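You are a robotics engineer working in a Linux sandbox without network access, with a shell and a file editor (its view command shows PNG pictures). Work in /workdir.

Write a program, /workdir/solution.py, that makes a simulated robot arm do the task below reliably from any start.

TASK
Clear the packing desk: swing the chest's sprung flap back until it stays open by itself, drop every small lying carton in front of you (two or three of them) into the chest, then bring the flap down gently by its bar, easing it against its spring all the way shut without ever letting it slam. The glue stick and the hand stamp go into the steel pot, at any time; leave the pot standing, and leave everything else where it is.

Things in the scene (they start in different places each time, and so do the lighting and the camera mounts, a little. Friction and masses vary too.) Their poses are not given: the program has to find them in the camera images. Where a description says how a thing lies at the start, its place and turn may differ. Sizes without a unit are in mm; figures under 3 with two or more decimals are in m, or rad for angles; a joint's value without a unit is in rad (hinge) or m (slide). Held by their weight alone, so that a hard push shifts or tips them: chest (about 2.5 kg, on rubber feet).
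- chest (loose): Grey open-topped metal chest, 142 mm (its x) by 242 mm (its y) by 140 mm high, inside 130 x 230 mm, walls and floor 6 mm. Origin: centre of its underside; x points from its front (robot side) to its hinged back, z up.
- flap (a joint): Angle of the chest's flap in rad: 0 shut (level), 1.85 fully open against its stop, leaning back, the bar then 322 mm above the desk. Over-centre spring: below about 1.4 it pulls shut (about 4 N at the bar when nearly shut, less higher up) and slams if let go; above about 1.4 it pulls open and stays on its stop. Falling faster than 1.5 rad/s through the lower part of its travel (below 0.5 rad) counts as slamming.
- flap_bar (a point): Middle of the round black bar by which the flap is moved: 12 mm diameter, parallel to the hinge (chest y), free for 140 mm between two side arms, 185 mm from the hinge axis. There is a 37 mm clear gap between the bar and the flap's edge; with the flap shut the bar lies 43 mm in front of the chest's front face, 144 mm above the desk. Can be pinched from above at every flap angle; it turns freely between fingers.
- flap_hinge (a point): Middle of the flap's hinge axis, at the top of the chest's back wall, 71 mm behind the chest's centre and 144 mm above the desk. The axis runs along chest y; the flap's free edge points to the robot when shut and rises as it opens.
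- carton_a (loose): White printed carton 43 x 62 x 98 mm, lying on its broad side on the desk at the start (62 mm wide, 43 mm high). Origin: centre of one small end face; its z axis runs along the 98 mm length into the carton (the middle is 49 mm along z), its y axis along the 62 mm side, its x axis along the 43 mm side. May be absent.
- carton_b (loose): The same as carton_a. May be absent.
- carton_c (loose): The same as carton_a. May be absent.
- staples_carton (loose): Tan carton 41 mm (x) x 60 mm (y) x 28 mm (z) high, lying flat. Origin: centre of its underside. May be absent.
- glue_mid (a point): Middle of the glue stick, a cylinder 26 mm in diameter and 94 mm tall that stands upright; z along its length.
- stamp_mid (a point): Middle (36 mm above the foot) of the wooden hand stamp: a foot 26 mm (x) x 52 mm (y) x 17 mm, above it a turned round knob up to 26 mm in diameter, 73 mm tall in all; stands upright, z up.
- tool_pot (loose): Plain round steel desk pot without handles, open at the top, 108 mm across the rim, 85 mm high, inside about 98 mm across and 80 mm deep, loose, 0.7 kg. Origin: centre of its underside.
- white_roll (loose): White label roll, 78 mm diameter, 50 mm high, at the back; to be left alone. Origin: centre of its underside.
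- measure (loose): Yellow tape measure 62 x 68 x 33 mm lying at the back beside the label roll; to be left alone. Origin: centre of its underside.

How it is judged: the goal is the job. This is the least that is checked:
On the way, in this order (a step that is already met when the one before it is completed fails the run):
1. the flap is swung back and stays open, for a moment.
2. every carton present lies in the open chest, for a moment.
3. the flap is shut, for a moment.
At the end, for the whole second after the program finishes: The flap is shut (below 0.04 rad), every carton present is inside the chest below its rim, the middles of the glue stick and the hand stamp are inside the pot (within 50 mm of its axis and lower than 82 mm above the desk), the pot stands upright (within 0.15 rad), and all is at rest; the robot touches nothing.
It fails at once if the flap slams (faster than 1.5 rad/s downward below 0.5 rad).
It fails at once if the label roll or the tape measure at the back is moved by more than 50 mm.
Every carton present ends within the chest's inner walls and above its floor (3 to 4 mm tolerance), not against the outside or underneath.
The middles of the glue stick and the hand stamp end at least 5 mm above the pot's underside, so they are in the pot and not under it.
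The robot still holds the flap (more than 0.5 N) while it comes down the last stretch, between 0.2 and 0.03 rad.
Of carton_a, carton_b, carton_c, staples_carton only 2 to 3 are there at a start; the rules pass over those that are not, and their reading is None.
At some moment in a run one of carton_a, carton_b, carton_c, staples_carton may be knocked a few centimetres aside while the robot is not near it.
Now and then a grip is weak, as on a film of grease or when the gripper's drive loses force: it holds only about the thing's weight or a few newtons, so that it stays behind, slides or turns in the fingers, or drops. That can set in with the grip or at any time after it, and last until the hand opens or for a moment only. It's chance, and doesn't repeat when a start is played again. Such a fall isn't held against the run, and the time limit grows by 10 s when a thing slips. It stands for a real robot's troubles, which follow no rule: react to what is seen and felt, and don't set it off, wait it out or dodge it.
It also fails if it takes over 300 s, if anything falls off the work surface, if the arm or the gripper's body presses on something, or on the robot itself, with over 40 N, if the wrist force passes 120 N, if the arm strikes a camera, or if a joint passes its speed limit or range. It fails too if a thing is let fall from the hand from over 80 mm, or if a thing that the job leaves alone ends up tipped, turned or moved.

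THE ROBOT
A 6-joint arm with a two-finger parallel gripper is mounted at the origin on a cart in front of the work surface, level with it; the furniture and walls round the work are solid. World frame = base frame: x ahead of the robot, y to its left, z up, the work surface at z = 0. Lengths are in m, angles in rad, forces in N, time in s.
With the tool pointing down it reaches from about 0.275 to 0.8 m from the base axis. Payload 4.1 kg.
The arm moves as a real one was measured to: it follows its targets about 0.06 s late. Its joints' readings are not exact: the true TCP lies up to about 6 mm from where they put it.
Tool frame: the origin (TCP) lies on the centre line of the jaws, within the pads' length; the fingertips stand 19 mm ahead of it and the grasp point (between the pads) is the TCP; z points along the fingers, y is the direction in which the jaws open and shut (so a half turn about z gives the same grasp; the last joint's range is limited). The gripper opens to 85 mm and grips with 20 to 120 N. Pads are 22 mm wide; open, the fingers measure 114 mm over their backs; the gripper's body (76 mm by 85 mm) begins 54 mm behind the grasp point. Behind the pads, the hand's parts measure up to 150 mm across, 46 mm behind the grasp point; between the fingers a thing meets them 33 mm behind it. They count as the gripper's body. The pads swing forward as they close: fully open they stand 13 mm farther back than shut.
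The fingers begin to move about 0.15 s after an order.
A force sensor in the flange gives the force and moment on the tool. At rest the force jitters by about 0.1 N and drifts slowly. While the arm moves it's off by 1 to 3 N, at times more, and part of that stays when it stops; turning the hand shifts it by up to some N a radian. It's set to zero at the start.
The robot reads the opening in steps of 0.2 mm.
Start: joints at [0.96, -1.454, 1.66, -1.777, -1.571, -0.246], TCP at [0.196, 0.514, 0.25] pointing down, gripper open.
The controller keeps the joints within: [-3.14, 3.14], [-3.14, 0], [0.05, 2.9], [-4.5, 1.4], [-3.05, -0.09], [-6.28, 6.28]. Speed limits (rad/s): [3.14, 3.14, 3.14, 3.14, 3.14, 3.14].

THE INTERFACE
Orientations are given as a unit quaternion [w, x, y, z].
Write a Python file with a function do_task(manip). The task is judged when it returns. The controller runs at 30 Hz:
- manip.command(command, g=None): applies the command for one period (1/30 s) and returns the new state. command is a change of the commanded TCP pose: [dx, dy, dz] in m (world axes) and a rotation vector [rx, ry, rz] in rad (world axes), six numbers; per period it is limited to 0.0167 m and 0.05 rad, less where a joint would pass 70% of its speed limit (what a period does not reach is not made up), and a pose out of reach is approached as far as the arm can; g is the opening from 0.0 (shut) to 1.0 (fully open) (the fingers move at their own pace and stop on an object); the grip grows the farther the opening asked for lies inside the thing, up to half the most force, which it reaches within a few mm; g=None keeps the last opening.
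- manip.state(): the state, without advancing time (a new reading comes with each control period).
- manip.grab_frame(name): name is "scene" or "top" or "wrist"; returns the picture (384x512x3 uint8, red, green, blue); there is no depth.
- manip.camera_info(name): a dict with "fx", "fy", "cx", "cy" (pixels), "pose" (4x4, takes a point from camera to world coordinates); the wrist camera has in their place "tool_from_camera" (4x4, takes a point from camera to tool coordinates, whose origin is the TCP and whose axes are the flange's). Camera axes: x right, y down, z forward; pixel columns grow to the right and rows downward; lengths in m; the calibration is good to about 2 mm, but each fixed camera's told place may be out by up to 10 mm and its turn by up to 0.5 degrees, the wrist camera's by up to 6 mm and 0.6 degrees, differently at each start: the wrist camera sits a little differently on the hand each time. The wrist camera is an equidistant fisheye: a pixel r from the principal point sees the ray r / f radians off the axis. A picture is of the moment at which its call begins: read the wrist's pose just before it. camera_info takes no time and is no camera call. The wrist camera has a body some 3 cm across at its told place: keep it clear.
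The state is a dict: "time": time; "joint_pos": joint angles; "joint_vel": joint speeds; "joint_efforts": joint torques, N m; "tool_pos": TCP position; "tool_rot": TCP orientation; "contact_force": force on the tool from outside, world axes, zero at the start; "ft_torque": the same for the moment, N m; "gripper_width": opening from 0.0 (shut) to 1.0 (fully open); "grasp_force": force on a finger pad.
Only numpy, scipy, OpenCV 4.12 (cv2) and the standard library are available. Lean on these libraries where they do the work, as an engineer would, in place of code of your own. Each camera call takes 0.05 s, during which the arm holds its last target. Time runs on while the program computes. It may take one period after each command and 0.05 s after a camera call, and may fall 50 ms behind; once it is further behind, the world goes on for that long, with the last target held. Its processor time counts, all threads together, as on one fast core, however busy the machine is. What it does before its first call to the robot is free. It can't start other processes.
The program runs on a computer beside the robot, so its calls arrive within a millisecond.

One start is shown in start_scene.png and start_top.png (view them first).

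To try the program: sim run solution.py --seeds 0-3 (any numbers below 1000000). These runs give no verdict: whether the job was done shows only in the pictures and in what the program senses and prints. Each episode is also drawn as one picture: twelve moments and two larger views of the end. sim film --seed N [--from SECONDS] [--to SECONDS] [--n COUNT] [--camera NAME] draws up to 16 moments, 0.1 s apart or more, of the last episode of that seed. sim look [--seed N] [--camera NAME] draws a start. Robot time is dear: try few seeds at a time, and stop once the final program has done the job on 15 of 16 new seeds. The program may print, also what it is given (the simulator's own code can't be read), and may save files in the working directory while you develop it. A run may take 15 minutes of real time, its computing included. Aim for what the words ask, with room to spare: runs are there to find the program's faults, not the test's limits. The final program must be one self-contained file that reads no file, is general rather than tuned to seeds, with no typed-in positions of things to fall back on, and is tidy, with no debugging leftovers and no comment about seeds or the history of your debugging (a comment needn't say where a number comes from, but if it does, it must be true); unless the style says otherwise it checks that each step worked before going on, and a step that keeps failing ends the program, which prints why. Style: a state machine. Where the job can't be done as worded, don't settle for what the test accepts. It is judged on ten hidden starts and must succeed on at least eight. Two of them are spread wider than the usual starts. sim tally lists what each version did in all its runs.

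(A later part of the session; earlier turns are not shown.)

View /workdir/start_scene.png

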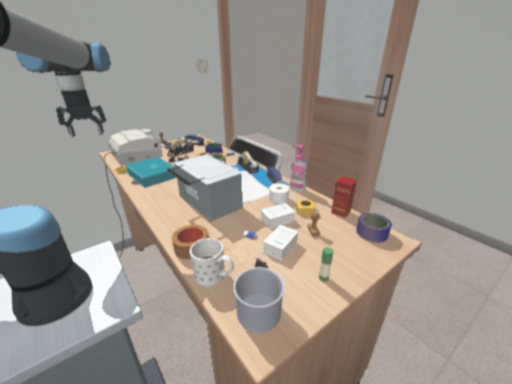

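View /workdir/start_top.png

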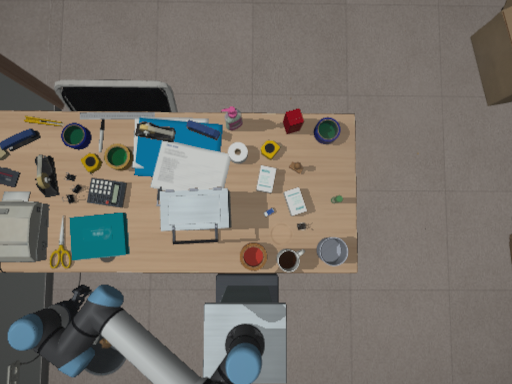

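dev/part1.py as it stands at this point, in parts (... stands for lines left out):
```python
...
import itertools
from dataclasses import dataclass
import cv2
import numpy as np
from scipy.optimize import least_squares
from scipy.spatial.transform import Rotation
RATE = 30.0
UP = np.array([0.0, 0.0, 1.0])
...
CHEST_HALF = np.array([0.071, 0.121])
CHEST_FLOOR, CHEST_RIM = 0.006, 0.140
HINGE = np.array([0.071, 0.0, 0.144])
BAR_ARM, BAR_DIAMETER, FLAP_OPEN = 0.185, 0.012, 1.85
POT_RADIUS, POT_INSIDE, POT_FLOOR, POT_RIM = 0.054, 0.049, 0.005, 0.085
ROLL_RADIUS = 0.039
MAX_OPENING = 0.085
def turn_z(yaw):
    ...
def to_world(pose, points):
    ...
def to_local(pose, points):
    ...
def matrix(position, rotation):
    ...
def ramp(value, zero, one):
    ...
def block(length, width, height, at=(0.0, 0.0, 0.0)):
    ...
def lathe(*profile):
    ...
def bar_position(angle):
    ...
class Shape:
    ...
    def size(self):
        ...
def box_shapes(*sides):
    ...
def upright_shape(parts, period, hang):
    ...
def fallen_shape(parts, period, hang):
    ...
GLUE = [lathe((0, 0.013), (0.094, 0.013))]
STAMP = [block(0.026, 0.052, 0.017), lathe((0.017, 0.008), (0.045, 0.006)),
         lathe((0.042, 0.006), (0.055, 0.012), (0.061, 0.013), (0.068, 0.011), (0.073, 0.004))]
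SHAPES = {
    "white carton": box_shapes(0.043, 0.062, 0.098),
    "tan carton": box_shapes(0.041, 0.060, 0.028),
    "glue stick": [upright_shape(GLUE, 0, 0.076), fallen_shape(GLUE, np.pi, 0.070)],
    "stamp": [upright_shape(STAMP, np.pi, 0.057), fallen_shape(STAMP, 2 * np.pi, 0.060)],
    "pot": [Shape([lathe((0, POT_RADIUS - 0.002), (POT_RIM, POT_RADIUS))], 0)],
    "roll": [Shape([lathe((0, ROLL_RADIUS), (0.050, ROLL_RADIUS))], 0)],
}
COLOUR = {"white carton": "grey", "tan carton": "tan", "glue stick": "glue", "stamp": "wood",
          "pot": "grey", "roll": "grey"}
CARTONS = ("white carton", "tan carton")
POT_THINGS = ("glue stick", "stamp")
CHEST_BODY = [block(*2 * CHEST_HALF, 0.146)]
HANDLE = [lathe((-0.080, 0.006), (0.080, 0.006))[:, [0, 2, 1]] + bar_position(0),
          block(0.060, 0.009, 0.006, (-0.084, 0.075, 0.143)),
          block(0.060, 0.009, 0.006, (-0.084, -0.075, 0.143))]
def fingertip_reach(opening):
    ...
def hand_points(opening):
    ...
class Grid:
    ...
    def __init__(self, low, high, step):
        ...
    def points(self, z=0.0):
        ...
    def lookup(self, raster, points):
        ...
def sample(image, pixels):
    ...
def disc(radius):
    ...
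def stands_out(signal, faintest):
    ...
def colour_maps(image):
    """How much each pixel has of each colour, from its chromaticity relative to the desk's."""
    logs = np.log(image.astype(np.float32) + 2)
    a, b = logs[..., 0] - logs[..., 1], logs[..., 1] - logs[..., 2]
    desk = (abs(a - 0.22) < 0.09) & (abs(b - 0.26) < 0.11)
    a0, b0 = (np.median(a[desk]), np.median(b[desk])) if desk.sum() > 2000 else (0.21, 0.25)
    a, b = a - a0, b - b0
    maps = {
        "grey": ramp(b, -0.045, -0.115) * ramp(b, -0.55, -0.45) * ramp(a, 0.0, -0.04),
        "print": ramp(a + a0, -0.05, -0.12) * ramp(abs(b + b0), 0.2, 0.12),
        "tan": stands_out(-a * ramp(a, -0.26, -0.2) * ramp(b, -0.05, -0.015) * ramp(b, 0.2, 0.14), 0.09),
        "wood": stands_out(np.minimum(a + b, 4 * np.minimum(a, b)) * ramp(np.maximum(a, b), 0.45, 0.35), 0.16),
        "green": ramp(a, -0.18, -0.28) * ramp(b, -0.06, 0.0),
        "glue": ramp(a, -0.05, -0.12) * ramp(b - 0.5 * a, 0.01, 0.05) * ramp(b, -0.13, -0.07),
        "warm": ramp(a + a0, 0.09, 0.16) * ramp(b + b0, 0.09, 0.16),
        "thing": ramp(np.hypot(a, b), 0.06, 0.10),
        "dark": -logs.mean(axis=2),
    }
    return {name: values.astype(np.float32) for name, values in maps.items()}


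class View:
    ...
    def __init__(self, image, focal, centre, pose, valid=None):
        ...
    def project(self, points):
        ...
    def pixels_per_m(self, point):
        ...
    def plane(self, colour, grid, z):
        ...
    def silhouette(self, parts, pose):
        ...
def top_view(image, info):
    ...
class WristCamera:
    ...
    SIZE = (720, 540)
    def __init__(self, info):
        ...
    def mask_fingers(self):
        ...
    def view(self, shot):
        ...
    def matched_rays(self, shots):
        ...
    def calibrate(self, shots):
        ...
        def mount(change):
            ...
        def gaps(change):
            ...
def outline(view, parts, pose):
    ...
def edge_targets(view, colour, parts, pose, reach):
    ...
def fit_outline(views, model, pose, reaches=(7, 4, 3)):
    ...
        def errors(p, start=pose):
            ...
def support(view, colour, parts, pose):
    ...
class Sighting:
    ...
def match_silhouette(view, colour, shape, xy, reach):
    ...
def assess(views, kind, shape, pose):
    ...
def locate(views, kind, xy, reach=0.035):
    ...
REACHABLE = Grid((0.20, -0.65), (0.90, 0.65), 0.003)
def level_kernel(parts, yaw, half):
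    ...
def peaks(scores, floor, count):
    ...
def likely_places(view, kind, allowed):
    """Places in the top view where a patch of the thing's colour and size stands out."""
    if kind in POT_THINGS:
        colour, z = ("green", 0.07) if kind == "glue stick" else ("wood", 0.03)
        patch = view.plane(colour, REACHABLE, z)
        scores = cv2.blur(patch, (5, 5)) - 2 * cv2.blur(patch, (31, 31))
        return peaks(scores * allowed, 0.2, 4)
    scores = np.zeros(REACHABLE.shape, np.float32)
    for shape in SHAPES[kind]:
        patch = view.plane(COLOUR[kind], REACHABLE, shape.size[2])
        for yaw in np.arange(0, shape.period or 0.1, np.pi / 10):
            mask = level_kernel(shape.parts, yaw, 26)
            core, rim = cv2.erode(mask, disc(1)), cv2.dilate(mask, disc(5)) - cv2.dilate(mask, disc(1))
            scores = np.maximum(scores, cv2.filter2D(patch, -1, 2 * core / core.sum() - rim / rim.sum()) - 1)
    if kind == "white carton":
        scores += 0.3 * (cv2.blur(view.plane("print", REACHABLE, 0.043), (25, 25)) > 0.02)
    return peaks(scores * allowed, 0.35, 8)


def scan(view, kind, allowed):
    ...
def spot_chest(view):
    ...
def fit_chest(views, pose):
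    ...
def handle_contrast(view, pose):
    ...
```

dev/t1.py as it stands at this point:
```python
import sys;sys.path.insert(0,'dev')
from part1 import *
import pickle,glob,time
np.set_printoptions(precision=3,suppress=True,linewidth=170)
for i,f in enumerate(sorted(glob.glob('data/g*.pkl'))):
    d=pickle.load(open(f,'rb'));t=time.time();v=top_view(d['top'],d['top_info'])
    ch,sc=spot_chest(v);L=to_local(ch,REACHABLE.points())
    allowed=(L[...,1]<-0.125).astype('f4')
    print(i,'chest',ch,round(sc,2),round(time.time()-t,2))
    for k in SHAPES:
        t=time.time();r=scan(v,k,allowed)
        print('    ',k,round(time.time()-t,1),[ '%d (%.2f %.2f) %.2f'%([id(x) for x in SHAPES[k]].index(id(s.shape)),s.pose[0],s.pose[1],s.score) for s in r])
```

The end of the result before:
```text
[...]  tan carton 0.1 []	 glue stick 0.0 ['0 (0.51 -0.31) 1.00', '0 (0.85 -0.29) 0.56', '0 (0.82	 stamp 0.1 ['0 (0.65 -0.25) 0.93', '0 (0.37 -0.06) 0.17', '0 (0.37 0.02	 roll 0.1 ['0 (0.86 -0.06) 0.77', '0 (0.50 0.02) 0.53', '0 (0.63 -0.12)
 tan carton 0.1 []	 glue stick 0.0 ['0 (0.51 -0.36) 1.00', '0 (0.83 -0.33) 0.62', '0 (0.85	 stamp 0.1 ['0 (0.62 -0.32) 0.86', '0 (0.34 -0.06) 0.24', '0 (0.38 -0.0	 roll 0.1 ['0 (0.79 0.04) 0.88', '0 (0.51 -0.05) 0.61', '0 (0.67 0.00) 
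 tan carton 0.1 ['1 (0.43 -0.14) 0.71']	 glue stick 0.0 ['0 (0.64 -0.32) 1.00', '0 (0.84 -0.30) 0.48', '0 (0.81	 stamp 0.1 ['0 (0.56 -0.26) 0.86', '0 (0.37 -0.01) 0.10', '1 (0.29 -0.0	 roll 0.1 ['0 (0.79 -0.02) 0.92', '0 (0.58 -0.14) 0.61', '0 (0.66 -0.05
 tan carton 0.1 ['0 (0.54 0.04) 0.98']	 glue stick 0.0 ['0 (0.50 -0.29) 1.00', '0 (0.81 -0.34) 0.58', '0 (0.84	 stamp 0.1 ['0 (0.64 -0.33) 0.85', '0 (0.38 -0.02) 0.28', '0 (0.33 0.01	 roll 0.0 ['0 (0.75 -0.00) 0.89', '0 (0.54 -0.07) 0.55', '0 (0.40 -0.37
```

```bash
cd /workdir; python3 - <<'E'
s=open('dev/part1.py').read()
s=s.replace('''    a, b = a - a0, b - b0
''','''    a, b = a - a0, b - b0
    grain = np.percentile(np.r_[0, abs(a[desk & (abs(b) < 0.02)])], 90)   # grows where the desk is overexposed
''')
s=s.replace("stands_out(-a * ramp","stands_out((-a - grain) * ramp").replace("0.2, 0.14), 0.09)","0.2, 0.14), 0.08)")
s=s.replace("- 2 * cv2.blur(patch, (31, 31))","- 3 * cv2.blur(patch, (31, 31))")
open('dev/part1.py','w').write(s)
E
cat > dev/part2.py <<'E'


def desk_area(view):
    """Cells of REACHABLE that lie within the outline of the desk."""
    bare = cv2.erode((view.plane("thing", REACHABLE, 0) < 0.2).astype(np.uint8), disc(3))
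    count, labels, stats, _ = cv2.connectedComponentsWithStats(bare)
    largest = labels == 1 + stats[1:, cv2.CC_STAT_AREA].argmax()
    hull = cv2.convexHull(cv2.findNonZero(largest.astype(np.uint8)))
    return cv2.fillConvexPoly(np.zeros(REACHABLE.shape, np.uint8), hull, 1) > 0


# ----------------------------------------------------------------------------- planning
# A hand pose is (x, y, z, yaw, roll, pitch).  With no roll or pitch the hand points down and
# the camera sits on the side that yaw points to.  Pitch turns it about the jaws' axis.

FACING_ROBOT = np.pi
STAND_UP_PITCH = -0.8


def hand_pose(position, yaw, roll=0.0, pitch=0.0):
    return np.r_[position, yaw, roll, pitch]


def hand_rotation(pose):
    return Rotation.from_euler("ZXY", pose[3:]) * Rotation.from_euler("x", np.pi)


def shifted(pose, offset):
    return pose + np.r_[offset, 0, 0, 0]


def at_height(pose, z):
    return np.r_[pose[:2], z, pose[3:]]


def nearest_turn(yaw, other):
    """The yaw, give or take whole turns, that is closest to the other."""
    return other + (yaw - other + np.pi) % (2 * np.pi) - np.pi


class Obstacles:
    """Heights round a thing: what several views agree is not bare desk, and the chest and pot."""

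    def __init__(self, views, target, chest, pot):
        self.grid = Grid(target.pose[:2] - 0.17, target.pose[:2] + 0.17, 0.003)
        own = [cv2.dilate(view.silhouette(target.shape.parts, target.pose), disc(4)) for view in views]
        heights, standing = np.zeros(self.grid.shape, np.float32), np.ones(self.grid.shape, bool)
        for z in np.arange(0.004, 0.16, 0.006):
            points, witnessed = self.grid.points(z + target.pose[2]), np.zeros(self.grid.shape, bool)
            for view, mask in zip(views, own):
                pixels = view.project(points)
                seen = (sample(view.valid, pixels) > 0.99) & (sample(mask, pixels) == 0)
                standing &= ~seen | (sample(view.maps["thing"], pixels) > 0.5)
                witnessed |= seen
            standing &= witnessed
            heights[standing] = z + 0.003
        heights = cv2.morphologyEx(heights, cv2.MORPH_OPEN, np.ones((2, 2), np.uint8))
        x, y, _ = np.moveaxis(to_local(chest, self.grid.points()), -1, 0)
        solid = np.zeros(self.grid.shape, np.float32)
        solid[(abs(x) < CHEST_HALF[0]) & (abs(y) < CHEST_HALF[1])] = HINGE[2]
        solid[(abs(x - 0.095) < 0.035) & (abs(y) < CHEST_HALF[1])] = bar_position(FLAP_OPEN)[2]
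        solid[np.linalg.norm(self.grid.points()[..., :2] - pot[:2], axis=2) < POT_RADIUS] = POT_RIM
        self.layers = [(weight, cv2.dilate(heights, disc(cells)), cv2.dilate(solid, disc(cells + 1)))
                       for cells, weight in ((0, 1.0), (1, 0.4), (2, 0.15), (4, 0.04))]

    def cost(self, pose, opening):
        """Grows as the hand, coming straight down to this pose, gets near or into something."""
        tips, rest = (hand_rotation(pose).apply(points) + pose[:3] for points in hand_points(opening))

        def overlap(raster, points):
            heights = self.grid.lookup(raster, points)
            depths = ramp(heights - points[:, 2], -0.004, 0.006) * (heights > 0)
            return 0.3 * depths.max() + 3 * depths.mean()

        return sum(weight * (overlap(seen, tips) + 0.25 * overlap(seen, rest)
                             + 3 * overlap(solid, np.vstack([tips, rest])))
                   for weight, seen, solid in self.layers)


@dataclass
class Grasp:
    thing: Sighting
    pose: np.ndarray
    width: float
    opening: float
    cost: float


def grasp_options(thing):
    """Yields (hand pose, width, how much less it is liked) for each way to take the thing."""
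    shape = thing.shape
    base = np.r_[thing.pose[:2], thing.pose[2] / 2, thing.pose[3]]   # half a height error is the camera's
    if shape.fallen:
        for turn in np.arange(0, 2 * np.pi, shape.period):
            position = to_world(base + (0, 0, 0, turn), np.add(shape.grip, (0.006, 0, 0.011)))
            yield hand_pose(position, base[3] + turn + np.pi, pitch=STAND_UP_PITCH), shape.width, 0.0
    elif thing.kind in POT_THINGS:
        for turn in np.arange(0, 2 * np.pi, np.pi / 12):
            askew = abs(np.sin(turn)) if shape.period else 0.0
            yield hand_pose(to_world(base, shape.grip), base[3] + turn), shape.width, 0.3 * askew
    else:
        length, width, _ = shape.size
        for quarter, share, roll in itertools.product(range(4), (0, -0.5, 0.5, -1, 1), (0, -0.2, 0.2)):
            across, along = (length, width) if quarter % 2 else (width, length)
            if across < 0.07:
                frame = base + (0, 0, 0, quarter * np.pi / 2)
                position = to_world(frame, np.add(shape.grip, (share * 0.18 * along, 0, 0.015 * abs(roll))))
                yield (hand_pose(position, frame[3], roll), across,
                       0.12 * share ** 2 + 2.5 * abs(roll) + 0.08 * (quarter % 2))


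def plan_grasp(thing, obstacles):
    grasps = []
    for pose, width, dislike in grasp_options(thing):
        pose[3] = nearest_turn(pose[3], FACING_ROBOT)
        for play, tightness in ((0.023, 0.0), (0.013, 0.15)):
            opening = min(width + play, MAX_OPENING)
            cost = obstacles.cost(pose, opening) + dislike + tightness + 0.03 * abs(pose[3] - FACING_ROBOT)
            grasps.append(Grasp(thing, pose, width, opening, cost))
    return min(grasps, key=lambda grasp: grasp.cost)


def pot_contents(view, pot):
    """A raster over the pot, and the cells in it that show each of the things it is to hold."""
    grid = Grid(pot[:2] - 0.07, pot[:2] + 0.07, 0.001)
    inside = np.linalg.norm(grid.points()[..., :2] - pot[:2], axis=2) < POT_INSIDE + 0.003
    green, warm = (cv2.morphologyEx(((view.plane(colour, grid, 0.065) > 0.5) & inside).astype(np.uint8),
                                    cv2.MORPH_OPEN, disc(2)) > 0 for colour in ("green", "warm"))
    return grid, {"glue stick": green, "stamp": warm}


def plan_pot_place(footprint, pot, grid, taken, yaw_now):
    """Where and at which yaw a footprint fits best in the pot; the first thing goes to one side."""
    room = POT_INSIDE - np.linalg.norm(grid.points()[..., :2] - pot[:2], axis=2)
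    if taken.any():
        room = np.minimum(room, (cv2.distanceTransform((~taken).astype(np.uint8), cv2.DIST_L2, 5)
                                 - cv2.distanceTransform(taken.astype(np.uint8), cv2.DIST_L2, 5)) * grid.step)
    offsets = np.array(list(itertools.product(np.arange(-0.03, 0.031, 0.002), repeat=2)))
    best = (-np.inf, None, None)
    for yaw in FACING_ROBOT + np.arange(-9, 10) * np.pi / 12:
        points = pot[:2] + offsets[:, None] + footprint @ turn_z(yaw)[:2, :2].T
        merit = grid.lookup(room, points).min(axis=1)
        if not taken.any():
            merit = np.minimum(merit, 0.006) + 0.1 * np.linalg.norm(offsets, axis=1)
        merit = merit - 0.0005 * abs(yaw - yaw_now)
        if merit.max() > best[0]:
            best = (merit.max(), pot[:2] + offsets[merit.argmax()], yaw)
    return best[1:]


# ----------------------------------------------------------------------------- the arm

class Arm:
    """Straight, smooth moves between hand poses, and what the arm feels."""

    def __init__(self, manip):
        self.manip, self.state = manip, manip.state()
        self.pose = self.measured_pose(near_yaw=0.0)   # the pose last commanded
        self.opening = MAX_OPENING
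        self.force_zero = np.zeros(3)

    @property
    def rotation(self):
        return Rotation.from_quat(self.state["tool_rot"], scalar_first=True)

    @property
    def width(self):
        return self.state["gripper_width"] * MAX_OPENING

    @property
    def force(self):
        return self.state["contact_force"] - self.force_zero

    def measured_pose(self, near_yaw):
        yaw, roll, pitch = (self.rotation * Rotation.from_euler("x", -np.pi)).as_euler("ZXY")
        return hand_pose(self.state["tool_pos"], nearest_turn(yaw, near_yaw), roll, pitch)

    def step(self, pose):
        turn = (hand_rotation(pose) * hand_rotation(self.pose).inv()).as_rotvec()
        self.state = self.manip.command(np.r_[pose[:3] - self.pose[:3], turn], self.opening / MAX_OPENING)
        self.pose = pose.copy()

    def wait(self, seconds):
        for _ in range(round(seconds * RATE)):
            self.step(self.pose)

    def zero_force(self):
        self.wait(0.15)
        self.force_zero = np.array(self.state["contact_force"])

    def set_opening(self, opening, speed=0.15):
        """Moves the fingers at a given speed and waits until they have stopped."""
        for self.opening in np.linspace(self.width, opening, int(abs(opening - self.width) / speed * RATE) + 2):
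            self.step(self.pose)
        self.wait(0.25)
        for _ in range(int(RATE)):
            before = self.width
            self.wait(0.1)
            if abs(self.width - before) < 0.0005:
                break

    def glide(self, goal, speed, stop=None):
        """Moves to the goal; returns False if `stop` called a halt on the way."""
        start, change = self.pose, goal - self.pose
        cruise = max(np.linalg.norm(change[:3]) / speed, np.linalg.norm(change[3:]) / 1.2)
        for share in motion_profile(cruise, 0.15 + speed):
            self.step(start + share * change)
            if stop and stop():
                return False
        return True

    def move(self, goal, speed=0.3, stop=None):
        """Moves through free space, making up whatever the controller left out."""
        for _ in range(3):
            if not self.glide(goal, speed, stop):
                return False
            self.wait(0.13)
            reached = self.measured_pose(goal[3])
            if np.linalg.norm(reached[:3] - goal[:3]) < 0.003 and abs(reached[3:] - goal[3:]).max() < 0.012:
                return True
            self.wait(0.3)
            self.pose, speed = self.measured_pose(goal[3]), speed / 2
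        raise StepFailed("the arm cannot reach its goal")

    def feel_towards(self, goal, speed=0.05, limit=6.0):
        """Moves slowly until something is touched, then eases off; returns the distance left."""
        self.zero_force()
        direction = (goal - self.pose)[:3] / (np.linalg.norm((goal - self.pose)[:3]) + 1e-9)
        if self.glide(goal, speed, lambda: np.linalg.norm(self.force) > limit):
            self.wait(0.1)
            if np.linalg.norm(self.force) <= limit:
                return 0.0
        touch = np.r_[self.state["tool_pos"], self.pose[3:]]
        self.step(touch)
        self.glide(shifted(touch, -0.003 * direction), 0.05)
        return float(np.linalg.norm(goal[:3] - touch[:3]))

    def shot(self):
        """The tool's pose and the wrist camera's picture."""
        self.wait(0.13)
        self.state = self.manip.state()
        return matrix(self.state["tool_pos"], self.rotation), self.manip.grab_frame("wrist")


def motion_profile(cruise, easing):
    """Shares of the way, one per period, for `cruise` seconds at full speed with eased ends."""
    speeds = np.convolve(np.ones(int(np.ceil(cruise * RATE)) or 1), np.hanning(int(easing * RATE) + 3)[1:-1])
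    return np.cumsum(speeds) / speeds.sum()


# ----------------------------------------------------------------------------- the job

class StepFailed(Exception):
    """A step did not have its effect.  The job goes on from state `retry`, if there is one."""

    def __init__(self, reason, retry=None):
        super().__init__(reason)
        self.retry = retry


TRAVEL_HEIGHT = 0.225      # a held thing clears the chest's rim, even if it has slid or turned
LOOK_HEIGHT = 0.19
OVER_FLAP_HEIGHT = 0.30
CHEST_BERTH = 0.245        # from the chest's middle along its y: the hand may turn freely beyond this
MAX_FAILURES = 4


class Job:
    """Each state is a method that does one step, checks it, and returns the next state."""

    def __init__(self, manip):
        self.manip, self.arm = manip, Arm(manip)
        self.camera = WristCamera(manip.camera_info("wrist"))
        self.chest = self.pot = self.roll = self.desk = None
        self.bar_offset = np.zeros(3)    # the felt correction to the bar's seen position
        self.for_pot = list(POT_THINGS)
        self.pot_view = None
        self.cartons_expected = 2
        self.packed = []                 # heights of the cartons in the chest, in order
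        self.rejected, self.put_off = [], []
        self.target = self.grasp = None
        self.failures = {}

    def run(self):
        state = self.survey
        while state:
            try:
                state = state()
            except StepFailed as failure:
                name = state.__name__
                print(f"{name}: {failure}")
                self.failures[name] = self.failures.get(name, 0) + 1
                if failure.retry is None or self.failures[name] >= MAX_FAILURES:
                    print(f"Giving up at step {name}: {failure}.")
                    return
                state = failure.retry
        print(f"Done: {len(self.packed)} cartons in the shut chest, glue stick and stamp in the pot.")

    # ---- looking and getting about

    def top_view(self):
        return top_view(self.manip.grab_frame("top"), self.manip.camera_info("top"))

    def look_from(self, pose):
        self.arm.opening = MAX_OPENING
        self.travel(pose)
        return self.camera.view(self.arm.shot())

    def chest_pose(self, x, y, z, yaw=FACING_ROBOT, roll=0.0):
        """A hand pose given in the chest's frame."""
        frame = self.chest * (1, 1, 0.5, 1)   # half a height error is the camera's
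        return hand_pose(to_world(frame, (x, y, z)), self.chest[3] + yaw, roll)

    def clear_of_chest(self, pose):
        """The pose, pushed aside if need be to where a turning hand cannot meet the open flap."""
        excess = max(to_local(self.chest, pose[:3])[1] + CHEST_BERTH, 0.0)
        return shifted(pose, -excess * turn_z(self.chest[3])[:, 1])

    def travel(self, goal, stop=None):
        """Goes to a pose on the things' side of the desk, turning only well away from the chest."""
        route = [self.clear_of_chest(self.arm.pose), self.clear_of_chest(goal), goal]
        if np.linalg.norm(route[0] - self.arm.pose) > 0.001:
            route[0] = at_height(route[0], max(route[0][2], LOOK_HEIGHT))
        return all(self.arm.move(pose, stop=stop) for pose in route
                   if np.linalg.norm(pose - self.arm.pose) > 0.001)

    def viewpoint(self, xy, ahead, aside, yaw=FACING_ROBOT):
        """A pose from which xy lies `ahead` towards the camera's side and `aside` to its left."""
        return self.clear_of_chest(hand_pose(np.r_[xy, LOOK_HEIGHT] - turn_z(yaw) @ (ahead, aside, 0), yaw))

    def search_area(self):
        """Where a loose thing may be: on the desk, and not where the chest, pot or roll is."""
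        points = REACHABLE.points()
        x, y, _ = np.moveaxis(to_local(self.chest, points), -1, 0)
        area = self.desk & (y < CHEST_HALF[1]) & ~((x > -0.085) & (x < 0.16) & (y > -CHEST_HALF[1] - 0.012))
        for pose, radius in ((self.pot, POT_RADIUS + 0.008), (self.roll, ROLL_RADIUS + 0.008)):
            if pose is not None:
                area &= np.linalg.norm(points[..., :2] - pose[:2], axis=2) > radius
        return area

    def find(self, view, kinds, least_score):
        area = self.search_area()
        return [thing for kind in kinds for thing in scan(view, kind, area)
                if thing.score >= least_score and REACHABLE.lookup(area, thing.pose)
                and not near_any(thing, self.rejected)]

    # ---- the first look

    def survey(self):
        """Finds the chest, pot and roll, counts the cartons and calibrates the wrist camera."""
        view = self.top_view()
        self.chest, score = spot_chest(view)
        if score < 0.6:
            raise StepFailed("the chest is not to be seen", self.survey)
        self.desk = desk_area(view)
        pots, rolls = self.find(view, ["pot"], 0.45), self.find(view, ["roll"], 0.0)
        if not pots:
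            raise StepFailed("the pot is not to be seen", self.survey)
        self.pot = pots[0].pose
        cartons = self.find(view, CARTONS, 0.85)
        self.roll = next((roll.pose for roll in rolls if not near_any(roll, cartons + pots[:1])), None)
        self.cartons_expected = int(np.clip(len(self.find(view, CARTONS, 0.85)), 2, 3))

        shots = []
        for x, y, yaw in ((-0.08, -0.02, 0.5), (0.10, -0.06, 0.5), (0.10, -0.10, 1), (0.10, 0, 1.5), (-0.08, 0.02, 1.5)):
            self.arm.move(self.chest_pose(x, y, OVER_FLAP_HEIGHT, yaw * np.pi), speed=0.35)
            shots.append(self.arm.shot())
        if self.camera.calibrate(shots) < 25:
            print("Too few features to calibrate the wrist camera by; using its told mount.")
        self.chest, contrast = fit_chest([self.camera.view(shots[-1]), self.camera.view(shots[0])], self.chest)
        if contrast < 0.45:
            raise StepFailed("the flap's handle does not show in the wrist camera")
        return self.open_flap

    # ---- the flap

    def bar_pose(self, angle):
        """The hand on the bar.  It leans towards the robot, so that one finger bears the flap."""
        yaw = 1.5 * np.pi
        shut = self.chest_pose(*bar_position(0))[:2]
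        lean = next((tilt for tilt in np.arange(0.75, 0.3, -0.05)
                     if np.linalg.norm(shut - 0.255 * np.sin(tilt) * turn_z(self.chest[3])[:2, 0]) > 0.25), 0.3)
        return shifted(self.chest_pose(*bar_position(angle), yaw, lean), self.bar_offset)

    def backed_off(self, pose, distance):
        return shifted(pose, hand_rotation(pose).apply((0, 0, -distance)))

    def follow_bar(self, angle):
        """One period on the bar's arc, giving way to forces that would shift the chest."""
        tangent = turn_z(self.chest[3]) @ (np.sin(angle), 0, np.cos(angle))
        along = self.arm.force @ tangent
        across = self.arm.force - along * tangent
        self.bar_offset += (across - np.clip(across, -1.5, 1.5)).clip(-12, 12) * 0.0007 / RATE
        self.arm.step(self.bar_pose(angle))
        return along

    def grip_bar(self, angle):
        """Pinches the bar; returns whether it is between the fingers."""
        self.arm.opening = 0.034
        goal = self.bar_pose(angle)
        self.arm.move(self.backed_off(goal, 0.045))
        if self.arm.feel_towards(goal) < 0.006:
            self.arm.zero_force()
            for self.arm.opening in np.r_[np.linspace(0.034, 0.022, 4), np.linspace(0.022, 0.004, 36), np.zeros(9)]:
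                self.follow_bar(angle)
            if self.holds_bar():
                return True
        self.let_go_of_bar()
        return False

    def holds_bar(self):
        return abs(self.arm.width - BAR_DIAMETER) < 0.007

    def let_go_of_bar(self):
        self.arm.set_opening(0.032, speed=0.02)
        self.arm.move(self.backed_off(self.arm.pose, 0.06), speed=0.15)

    def swing(self, start, end, speed):
        """Carries the bar from one angle to another; yields each angle and the load on the hand."""
        for share in motion_profile(abs(end - start) / speed, 0.6):
            angle = start + share * (end - start)
            yield angle, self.follow_bar(angle)

    def view_of_handle(self):
        self.arm.opening = MAX_OPENING
        self.arm.move(self.chest_pose(-0.08, 0.02, OVER_FLAP_HEIGHT, 1.5 * np.pi))
        return self.camera.view(self.arm.shot())

    def open_flap(self):
        if self.grip_bar(0.0):
            for _ in self.swing(0.0, FLAP_OPEN - 0.03, 0.45):
                if self.arm.width < 0.003:
                    break
            self.let_go_of_bar()
        view = self.view_of_handle()
        pose, contrast = fit_chest([view], self.chest)
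        if contrast > 0.5:
            self.chest, self.bar_offset = pose, np.zeros(3)
            raise StepFailed("the flap is still shut", self.open_flap)
        return self.measure_pot

    def shut_flap(self):
        self.travel(self.clear_of_chest(self.chest_pose(-0.03, 0, OVER_FLAP_HEIGHT)))
        self.arm.move(self.backed_off(self.bar_pose(FLAP_OPEN), 0.10))
        if not self.grip_bar(FLAP_OPEN):
            raise StepFailed("the bar is not between the fingers", self.shut_flap)
        angle, loads = FLAP_OPEN, []
        for angle, load in self.swing(FLAP_OPEN, 0.09, 0.4):
            loads.append(load)
            if load > 15:
                break
        spring = np.median(loads[-15:])
        for angle, load in self.swing(angle, angle - 0.16, 0.05):
            if load > spring + 7:
                break
        self.arm.wait(0.2)
        self.let_go_of_bar()
        return self.check_shut

    def check_shut(self):
        first = self.view_of_handle()
        self.arm.move(shifted(self.arm.pose, 0.09 * turn_z(self.chest[3])[:, 0]))
        pose, contrast = fit_chest([first, self.camera.view(self.arm.shot())], self.chest)
        if contrast < 0.45 or pose[2] - self.chest[2] > 0.008:
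            raise StepFailed("the flap has not come all the way down")
        return None

    # ---- the pot

    def look_into_pot(self):
        return self.look_from(self.viewpoint(self.pot[:2], 0.07, 0, self.pot_yaw()))

    def pot_yaw(self):
        return FACING_ROBOT + np.clip(self.arm.pose[3] - FACING_ROBOT, -np.pi / 2, np.pi / 2)

    def measure_pot(self):
        side = self.look_from(self.viewpoint(self.pot[:2], 0.02, -0.10))
        self.pot_view = self.look_into_pot()
        pot = locate([self.pot_view, side], "pot", self.pot[:2])
        if pot.score < 0.3:
            raise StepFailed("the pot does not show in the wrist camera", self.measure_pot)
        self.pot = pot.pose
        return self.step_aside

    def put_in_pot(self):
        grasp, shape = self.grasp, self.grasp.thing.shape
        pitch = STAND_UP_PITCH + np.pi / 2 if shape.fallen else 0.0
        askew = 0.0 if shape.fallen else grasp.thing.pose[3] - grasp.pose[3]
        footprint = np.vstack(SHAPES[grasp.thing.kind][0].parts) @ turn_z(askew).T
        release = grasp.width + 0.009
        height = max(POT_FLOOR + shape.hang + 0.010, 0.083)
        if shape.fallen or (shape.period and abs(np.sin(askew)) > 0.5):
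            height = POT_RIM + 0.024   # the fingers stay above the rim
        else:
            footprint = np.vstack([footprint, hand_points(release)[0]])
        grid, contents = pot_contents(self.pot_view, self.pot)
        xy, yaw = plan_pot_place(footprint[:, :2], self.pot, grid, contents["glue stick"] | contents["stamp"],
                                 self.arm.pose[3])
        goal = hand_pose(np.r_[xy, height + self.pot[2] / 2], yaw, pitch=pitch)
        if shape.fallen:   # its axis passes 11 mm from the TCP
            goal = shifted(goal, turn_z(yaw) @ (0.011, 0, 0))
        above = at_height(goal, POT_RIM + shape.hang + 0.045)
        self.carry(above)
        self.arm.move(at_height(goal, POT_RIM + shape.hang + 0.030))
        short = self.arm.feel_towards(goal)
        if height + short - shape.hang > POT_RIM - 0.015:
            self.arm.move(above)
            self.carry(at_height(grasp.pose, above[2]))
            self.set_down()
            raise StepFailed(f"the {grasp.thing.kind} met something at the pot's mouth", self.measure_pot)
        self.arm.set_opening(release, speed=0.05)
        self.arm.move(at_height(self.arm.pose, LOOK_HEIGHT), speed=0.2)
        return self.check_pot

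    def check_pot(self):
        self.pot_view = self.look_into_pot()
        _, contents = pot_contents(self.pot_view, self.pot)
        if contents[self.target.kind].sum() < 150:
            raise StepFailed(f"the {self.target.kind} is not in the pot", self.step_aside)
        self.for_pot.remove(self.target.kind)
        return self.step_aside

    # ---- choosing and picking

    def step_aside(self):
        """Takes the arm out of the top camera's view of the things."""
        self.arm.opening = MAX_OPENING
        self.travel(self.chest_pose(-0.02, 0, TRAVEL_HEIGHT + 0.03))
        return self.choose

    def choose(self):
        view = self.top_view()
        if self.for_pot:
            options = self.find(view, self.for_pot[:1], 0.3)
            if not options:
                raise StepFailed(f"the {self.for_pot[0]} is not to be seen", self.step_aside)
        else:
            missing = len(self.packed) < self.cartons_expected
            options = self.find(view, CARTONS, 0.85) or (self.find(view, CARTONS, 0.5) if missing else [])
            if not options and missing:
                raise StepFailed("a carton is neither in the chest nor to be seen on the desk", self.step_aside)
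            if not options:
                return self.shut_flap
            options.sort(key=lambda thing: (near_any(thing, self.put_off), CARTONS.index(thing.kind)))
        self.target, self.has_choice = options[0], len(options) > 1 and not self.for_pot
        return self.inspect

    def inspect(self):
        """Looks at the target from two sides and plans the grasp."""
        kind, xy = self.target.kind, self.target.pose[:2]
        tries = self.failures.get("inspect", 0)
        aside = 0.11 if self.viewpoint(xy, 0, 0)[1] < xy[1] - 0.01 or tries % 2 else -0.11
        side = self.look_from(self.viewpoint(xy, 0.0, -aside))
        views = [self.look_from(self.viewpoint(xy, 0.045, 0)), side]
        thing = locate(views, kind, xy, reach=0.05)
        if thing.score < (0.6 if kind in CARTONS else 0.3):
            if near_any(self.target, self.put_off):
                self.rejected.append(self.target)
            self.put_off.append(self.target)
            raise StepFailed(f"no {kind} shows where the top camera saw one", self.step_aside)
        self.target = thing
        self.grasp = plan_grasp(thing, Obstacles(views, thing, self.chest, self.pot))
        if self.grasp.cost > 1.0 and self.has_choice and not near_any(thing, self.put_off):
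            self.put_off.append(thing)
            return self.step_aside
        return self.pick

    def pick(self):
        grasp, thing = self.grasp, self.grasp.thing
        view = self.look_from(at_height(grasp.pose, LOOK_HEIGHT - 0.02))
        check = fit_outline([view], [(COLOUR[thing.kind], thing.shape.parts)], thing.pose, (10, 5))
        if np.linalg.norm(check[:2] - thing.pose[:2]) > 0.008 or \
                assess([view], thing.kind, thing.shape, check).score < 0.4 * thing.score:
            raise StepFailed(f"the {thing.kind} has moved", self.inspect)
        self.arm.opening = grasp.opening
        self.arm.move(at_height(grasp.pose, thing.shape.size[2] + 0.035), speed=0.2)
        if self.arm.feel_towards(grasp.pose) > 0.008:
            self.arm.move(at_height(grasp.pose, LOOK_HEIGHT))
            raise StepFailed(f"the fingers met something on the way down to the {thing.kind}", self.inspect)
        self.arm.set_opening(grasp.width - 0.012, speed=0.06)
        self.arm.opening = 0.0
        if abs(self.arm.width - grasp.width) > 0.007:
            self.set_down()
            raise StepFailed(f"the {thing.kind} is not squarely between the fingers", self.step_aside)
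        self.held_width = self.arm.width
        lifted = self.arm.move(shifted(self.arm.pose, 0.025 * UP), 0.06, self.grip_changed) and \
            self.arm.move(at_height(self.arm.pose, thing.shape.hang + 0.11), 0.2, self.grip_changed)
        if not lifted:
            self.set_down()
            raise StepFailed(f"the {thing.kind} slipped as it was lifted", self.step_aside)
        return self.put_in_pot if thing.kind in POT_THINGS else self.put_in_chest

    def grip_changed(self):
        return abs(self.arm.width - self.held_width) > 0.004

    def set_down(self):
        """Lowers whatever may be held to the desk, lets go and rises again."""
        if self.arm.width > 0.005:
            self.arm.feel_towards(at_height(self.arm.pose, self.grasp.pose[2]), speed=0.06)
            self.arm.set_opening(self.grasp.opening)
        self.arm.move(at_height(self.arm.pose, LOOK_HEIGHT), speed=0.2)

    def carry(self, goal):
        """Travels with a thing in the hand, stopping to see what is left if the grip changes."""
        while not self.travel(goal, self.grip_changed):
            self.arm.wait(0.8)
            self.held_width = self.arm.width
            if self.held_width < 0.005:
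                self.arm.move(at_height(self.arm.pose, TRAVEL_HEIGHT))
                raise StepFailed(f"the {self.target.kind} was dropped on the way", self.step_aside)

    # ---- the chest

    def put_in_chest(self):
        """Two cartons go side by side on the floor and a third across them."""
        grasp, shape = self.grasp, self.grasp.thing.shape
        side = (1, -1, 0)[min(len(self.packed), 2)]
        below = CHEST_FLOOR + max(self.packed, default=0.0)
        height = max(below + shape.hang + 0.008 if side == 0 else below + 0.028, 0.062, shape.hang + 0.02)
        off_centre = to_local(np.r_[grasp.pose[:4]], grasp.thing.pose[:3])[0]
        goal = self.chest_pose(off_centre, 0.040 * side, height, roll=-0.2 * side)
        self.carry(at_height(goal, TRAVEL_HEIGHT))
        self.arm.move(at_height(goal, CHEST_RIM + shape.hang + 0.03), speed=0.15)
        short = self.arm.feel_towards(goal, speed=0.06)
        if height + short - shape.hang > CHEST_RIM - 0.035:
            self.arm.move(at_height(goal, TRAVEL_HEIGHT))
            self.carry(at_height(grasp.pose, TRAVEL_HEIGHT))
            self.set_down()
            raise StepFailed("the carton met something at the chest's mouth", self.step_aside)
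        self.arm.set_opening(grasp.width + 0.010, speed=0.05)
        self.arm.move(at_height(self.arm.pose, TRAVEL_HEIGHT), speed=0.2)
        self.packed.append(shape.size[2])
        return self.step_aside


def near_any(thing, others):
    return any(np.linalg.norm(thing.pose[:2] - other.pose[:2]) < 0.035 for other in others)


def do_task(manip):
    cv2.setNumThreads(1)
    Job(manip).run()
E
cat dev/part1.py dev/part2.py > solution.py
cat > dev/wrap.py <<'E'
import sys,pickle,time,numpy as np,importlib.util,traceback,os,functools
spec=importlib.util.spec_from_file_location('sol','/workdir/solution.py');S=importlib.util.module_from_spec(spec);sys.modules['sol']=S;spec.loader.exec_module(S)
np.set_printoptions(precision=4,suppress=True,linewidth=170)
class M:
    def __init__(s,m): s.m=m;s.log=[];s.frames=[];s.name='';s.job=None
    def state(s): return s.m.state()
    def camera_info(s,n): return s.m.camera_info(n)
    def grab_frame(s,n):
        st=s.m.state();im=s.m.grab_frame(n);s.frames.append((n,s.name,st,im));return im
    def command(s,c,g=None):
        st=s.m.command(c,g);s.log.append((s.name,g,st,s.job.bar_offset.copy() if s.job else None,s.job.arm.force_zero if s.job else 0));return st
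def do_task(m,hook=None):
    S.cv2.setNumThreads(1)
    w=M(m);J=S.Job
    for n in STATES:
        if not hasattr(J,n): continue
        def mk(f,n):
            @functools.wraps(f)
            def g(self):
                w.name=n;t=m.state()['time'];r=f(self);x=''
                if n=='survey':x=f'{self.chest} pot {self.pot} roll {self.roll} n {self.cartons_expected}'
                if n in('open_flap','shut_flap'):x=self.bar_offset
                if n=='measure_pot':x=self.pot
                if n=='inspect':x=f'{self.target.kind} {self.target.pose} sc {self.target.score:.2f} g {self.grasp.pose} o {self.grasp.opening:.3f} cost {self.grasp.cost:.2f}'
                if n=='pick':x=f'w {self.arm.width:.4f}'
                if n not in('step_aside','choose'):print(f'{t:.1f} {n} {x}')
                return r
            return g
        setattr(J,n,mk(getattr(J,n),n))
    f0=S.fit_chest
    def fc(v,p):
        r=f0(v,p);print('   fit_chest',r[0],round(r[1],2));return r
    S.fit_chest=fc
    f1=S.Arm.feel_towards
    def ft(self,*a,**k):
        r=f1(self,*a,**k)
        if r:print('   touch, left',round(r,4))
        return r
    S.Arm.feel_towards=ft
    f2=S.WristCamera.calibrate
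    def cal(self,s):
        r=f2(self,s);print('   cal',r);return r
    S.WristCamera.calibrate=cal
    job=J(w);w.job=job
    if hook:hook(job,w)
    try: job.run()
    except Exception as e:
        if type(e).__module__=='builtins':traceback.print_exc(file=sys.stdout)
        raise
    finally:
        fn='/workdir/data/r%d.pkl'%(time.time_ns()//1000%10**8);print(fn)
        pickle.dump(dict(log=w.log,frames=w.frames,info={c:m.camera_info(c) for c in('top','wrist','scene')},chest=job.chest,pot=job.pot,mount=job.camera.mount),open(fn,'wb'))
STATES='survey open_flap shut_flap check_shut measure_pot put_in_pot check_pot step_aside choose inspect pick put_in_chest check_chest lay_down'.split()
E
python3 - <<'E'
import pickle,glob,solution as S,numpy as np
np.set_printoptions(precision=2,suppress=True,linewidth=170)
class M:
    def __init__(s,d):s.d=d
    def state(s):return s.d['state']
    def camera_info(s,n):return s.d[n+'_info']
    def grab_frame(s,n):return s.d[n]
    def command(s,*a):raise StopIteration
for i,f in enumerate(sorted(glob.glob('data/g*.pkl'))):
    j=S.Job(M(pickle.load(open(f,'rb'))))
    try:j.survey()
    except StopIteration:pass
    v=j.top_view()
    print(i,j.pot[:2],j.roll[:2],j.cartons_expected,'lean %.2f'%j.bar_pose(0)[4],[(t.kind[:3],round(t.score,2)) for t in j.find(v,S.CARTONS+S.POT_THINGS,.3)])
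E
```

```text
0 [ 0.41 -0.33] [0.78 0.02] 3 lean 0.75 [('whi', np.float64(1.29)), ('whi', np.float64(1.29)), ('whi', np.float64(0.68)), ('whi', np.float64(0.49)), ('whi', np.float64(0.36)), ('whi', np.float64(0.31)), ('tan', np.float64(0.99)), ('glu', np.float64(1.0)), ('sta', np.float64(0.91))]
1 [ 0.34 -0.35] [0.77 0.07] 2 lean 0.75 [('whi', np.float64(1.3)), ('whi', np.float64(0.51)), ('whi', np.float64(0.4)), ('whi', np.float64(0.34)), ('tan', np.float64(0.96)), ('glu', np.float64(1.0)), ('sta', np.float64(0.93))]
2 [ 0.42 -0.3 ] [0.79 0.03] 3 lean 0.75 [('whi', np.float64(1.29)), ('whi', np.float64(1.29)), ('whi', np.float64(0.73)), ('whi', np.float64(0.71)), ('whi', np.float64(0.51)), ('tan', np.float64(0.98)), ('glu', np.float64(1.0)), ('sta', np.float64(0.86))]
3 [ 0.45 -0.29] [0.75 0.01] 2 lean 0.75 [('whi', np.float64(1.29)), ('whi', np.float64(1.29)), ('whi', np.float64(0.46)), ('whi', np.float64(0.37)), ('whi', np.float64(0.31)), ('glu', np.float64(1.0)), ('sta', np.float64(0.94))]
4 [ 0.47 -0.22] [0.75 0.04] 2 lean 0.75 [('whi', np.float64(1.3)), ('whi', np.float64(1.3)), ('whi', np.float64(0.64)), ('whi', np.float64(0.36)), ('whi', np.float64(0.34)), ('glu', np.float64(1.0)), ('sta', np.float64(0.85))]
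5 [ 0.36 -0.33] [0.76 0.06] 2 lean 0.75 [('whi', np.float64(1.29)), ('whi', np.float64(0.65)), ('whi', np.float64(0.62)), ('whi', np.float64(0.61)), ('whi', np.float64(0.6)), ('tan', np.float64(0.95)), ('glu', np.float64(1.0)), ('sta', np.float64(0.93))]
6 [ 0.39 -0.36] [0.75 0.04] 2 lean 0.75 [('whi', np.float64(1.3)), ('whi', np.float64(1.28)), ('whi', np.float64(0.33)), ('whi', np.float64(0.33)), ('whi', np.float64(0.3)), ('glu', np.float64(0.92)), ('sta', np.float64(0.63))]
7 [ 0.39 -0.32] [0.73 0.03] 2 lean 0.75 [('whi', np.float64(1.3)), ('whi', np.float64(1.3)), ('whi', np.float64(0.61)), ('whi', np.float64(0.33)), ('whi', np.float64(0.33)), ('glu', np.float64(0.97)), ('sta', np.float64(0.89))]
8 [ 0.47 -0.3 ] [ 0.75 -0.  ] 3 lean 0.75 [('whi', np.float64(1.3)), ('whi', np.float64(1.3)), ('whi', np.float64(0.76)), ('whi', np.float64(0.58)), ('whi', np.float64(0.58)), ('tan', np.float64(0.99)), ('glu', np.float64(1.0)), ('sta', np.float64(0.87))]
9 [ 0.42 -0.31] [0.77 0.03] 3 lean 0.75 [('whi', np.float64(1.3)), ('whi', np.float64(1.03)), ('whi', np.float64(0.72)), ('whi', np.float64(0.71)), ('whi', np.float64(0.38)), ('whi', np.float64(0.34)), ('whi', np.float64(0.34)), ('tan', np.float64(0.94)), ('glu', np.float64(0.95)), ('sta', np.float64(0.88))]
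10 [ 0.43 -0.28] [0.73 0.  ] 2 lean 0.75 [('whi', np.float64(1.3)), ('whi', np.float64(0.49)), ('whi', np.float64(0.38)), ('whi', np.float64(0.34)), ('whi', np.float64(0.31)), ('tan', np.float64(0.98)), ('glu', np.float64(1.0)), ('sta', np.float64(0.89))]
11 [ 0.38 -0.31] [0.75 0.  ] 3 lean 0.75 [('whi', np.float64(1.3)), ('whi', np.float64(1.29)), ('whi', np.float64(0.73)), ('whi', np.float64(0.5)), ('tan', np.float64(0.96)), ('glu', np.float64(1.0)), ('sta', np.float64(0.91))]
12 [ 0.38 -0.37] [0.77 0.05] 3 lean 0.75 [('whi', np.float64(1.29)), ('whi', np.float64(1.29)), ('whi', np.float64(0.37)), ('whi', np.float64(0.36)), ('whi', np.float64(0.34)), ('tan', np.float64(0.97)), ('glu', np.float64(1.0)), ('sta', np.float64(0.91))]
13 [ 0.36 -0.35] [0.77 0.03] 2 lean 0.75 [('whi', np.float64(1.3)), ('whi', np.float64(1.26)), ('whi', np.float64(0.63)), ('whi', np.float64(0.51)), ('whi', np.float64(0.48)), ('whi', np.float64(0.45)), ('glu', np.float64(1.0)), ('sta', np.float64(0.85))]
14 [ 0.38 -0.36] [0.78 0.03] 2 lean 0.75 [('whi', np.float64(1.3)), ('whi', np.float64(0.48)), ('whi', np.float64(0.39)), ('whi', np.float64(0.35)), ('whi', np.float64(0.32)), ('whi', np.float64(0.31)), ('tan', np.float64(0.99)), ('glu', np.float64(1.0)), ('sta', np.float64(0.9))]
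15 [ 0.41 -0.31] [0.77 0.02] 3 lean 0.75 [('whi', np.float64(1.29)), ('whi', np.float64(1.29)), ('whi', np.float64(0.48)), ('whi', np.float64(0.39)), ('whi', np.float64(0.33)), ('whi', np.float64(0.31)), ('tan', np.float64(0.93)), ('glu', np.float64(0.92)), ('sta', np.float64(0.71))]
16 [ 0.34 -0.32] [0.77 0.04] 2 lean 0.75 [('whi', np.float64(1.3)), ('whi', np.float64(0.69)), ('whi', np.float64(0.5)), ('tan', np.float64(0.99)), ('glu', np.float64(0.83)), ('sta', np.float64(0.78))]
17 [ 0.38 -0.38] [0.78 0.05] 3 lean 0.75 [('whi', np.float64(1.3)), ('whi', np.float64(1.29)), ('whi', np.float64(0.77)), ('whi', np.float64(0.76)), ('whi', np.float64(0.32)), ('whi', np.float64(0.31)), ('tan', np.float64(0.92)), ('glu', np.float64(1.0)), ('sta', np.float64(0.93))]
18 [ 0.38 -0.3 ] [0.78 0.06] 2 lean 0.75 [('whi', np.float64(1.29)), ('whi', np.float64(0.36)), ('whi', np.float64(0.35)), ('whi', np.float64(0.31)), ('whi', np.float64(0.3)), ('tan', np.float64(0.93)), ('glu', np.float64(1.0)), ('sta', np.float64(0.91))]
19 [ 0.36 -0.33] [0.78 0.04] 3 lean 0.75 [('whi', np.float64(1.3)), ('whi', np.float64(1.29)), ('whi', np.float64(0.47)), ('whi', np.float64(0.38)), ('whi', np.float64(0.34)), ('whi', np.float64(0.31)), ('tan', np.float64(0.99)), ('glu', np.float64(0.82)), ('sta', np.float64(0.89))]
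20 [ 0.41 -0.34] [ 0.86 -0.06] 2 lean 0.75 [('whi', np.float64(1.3)), ('whi', np.float64(1.29)), ('whi', np.float64(0.51)), ('whi', np.float64(0.48)), ('glu', np.float64(1.0)), ('sta', np.float64(0.93))]
21 [ 0.38 -0.3 ] [0.79 0.04] 3 lean 0.75 [('whi', np.float64(1.29)), ('whi', np.float64(1.29)), ('whi', np.float64(1.29)), ('whi', np.float64(0.66)), ('whi', np.float64(0.47)), ('glu', np.float64(1.0)), ('sta', np.float64(0.86))]
22 [ 0.4  -0.34] [ 0.79 -0.02] 3 lean 0.75 [('whi', np.float64(1.3)), ('whi', np.float64(1.29)), ('whi', np.float64(1.29)), ('whi', np.float64(0.79)), ('whi', np.float64(0.37)), ('whi', np.float64(0.33)), ('glu', np.float64(1.0)), ('sta', np.float64(0.86))]
23 [ 0.39 -0.36] [ 0.75 -0.  ] 2 lean 0.75 [('whi', np.float64(1.3)), ('whi', np.float64(0.7)), ('whi', np.float64(0.36)), ('whi', np.float64(0.34)), ('whi', np.float64(0.32)), ('whi', np.float64(0.31)), ('tan', np.float64(0.97)), ('glu', np.float64(1.0)), ('sta', np.float64(0.85)), ('sta', np.float64(0.39))]
```

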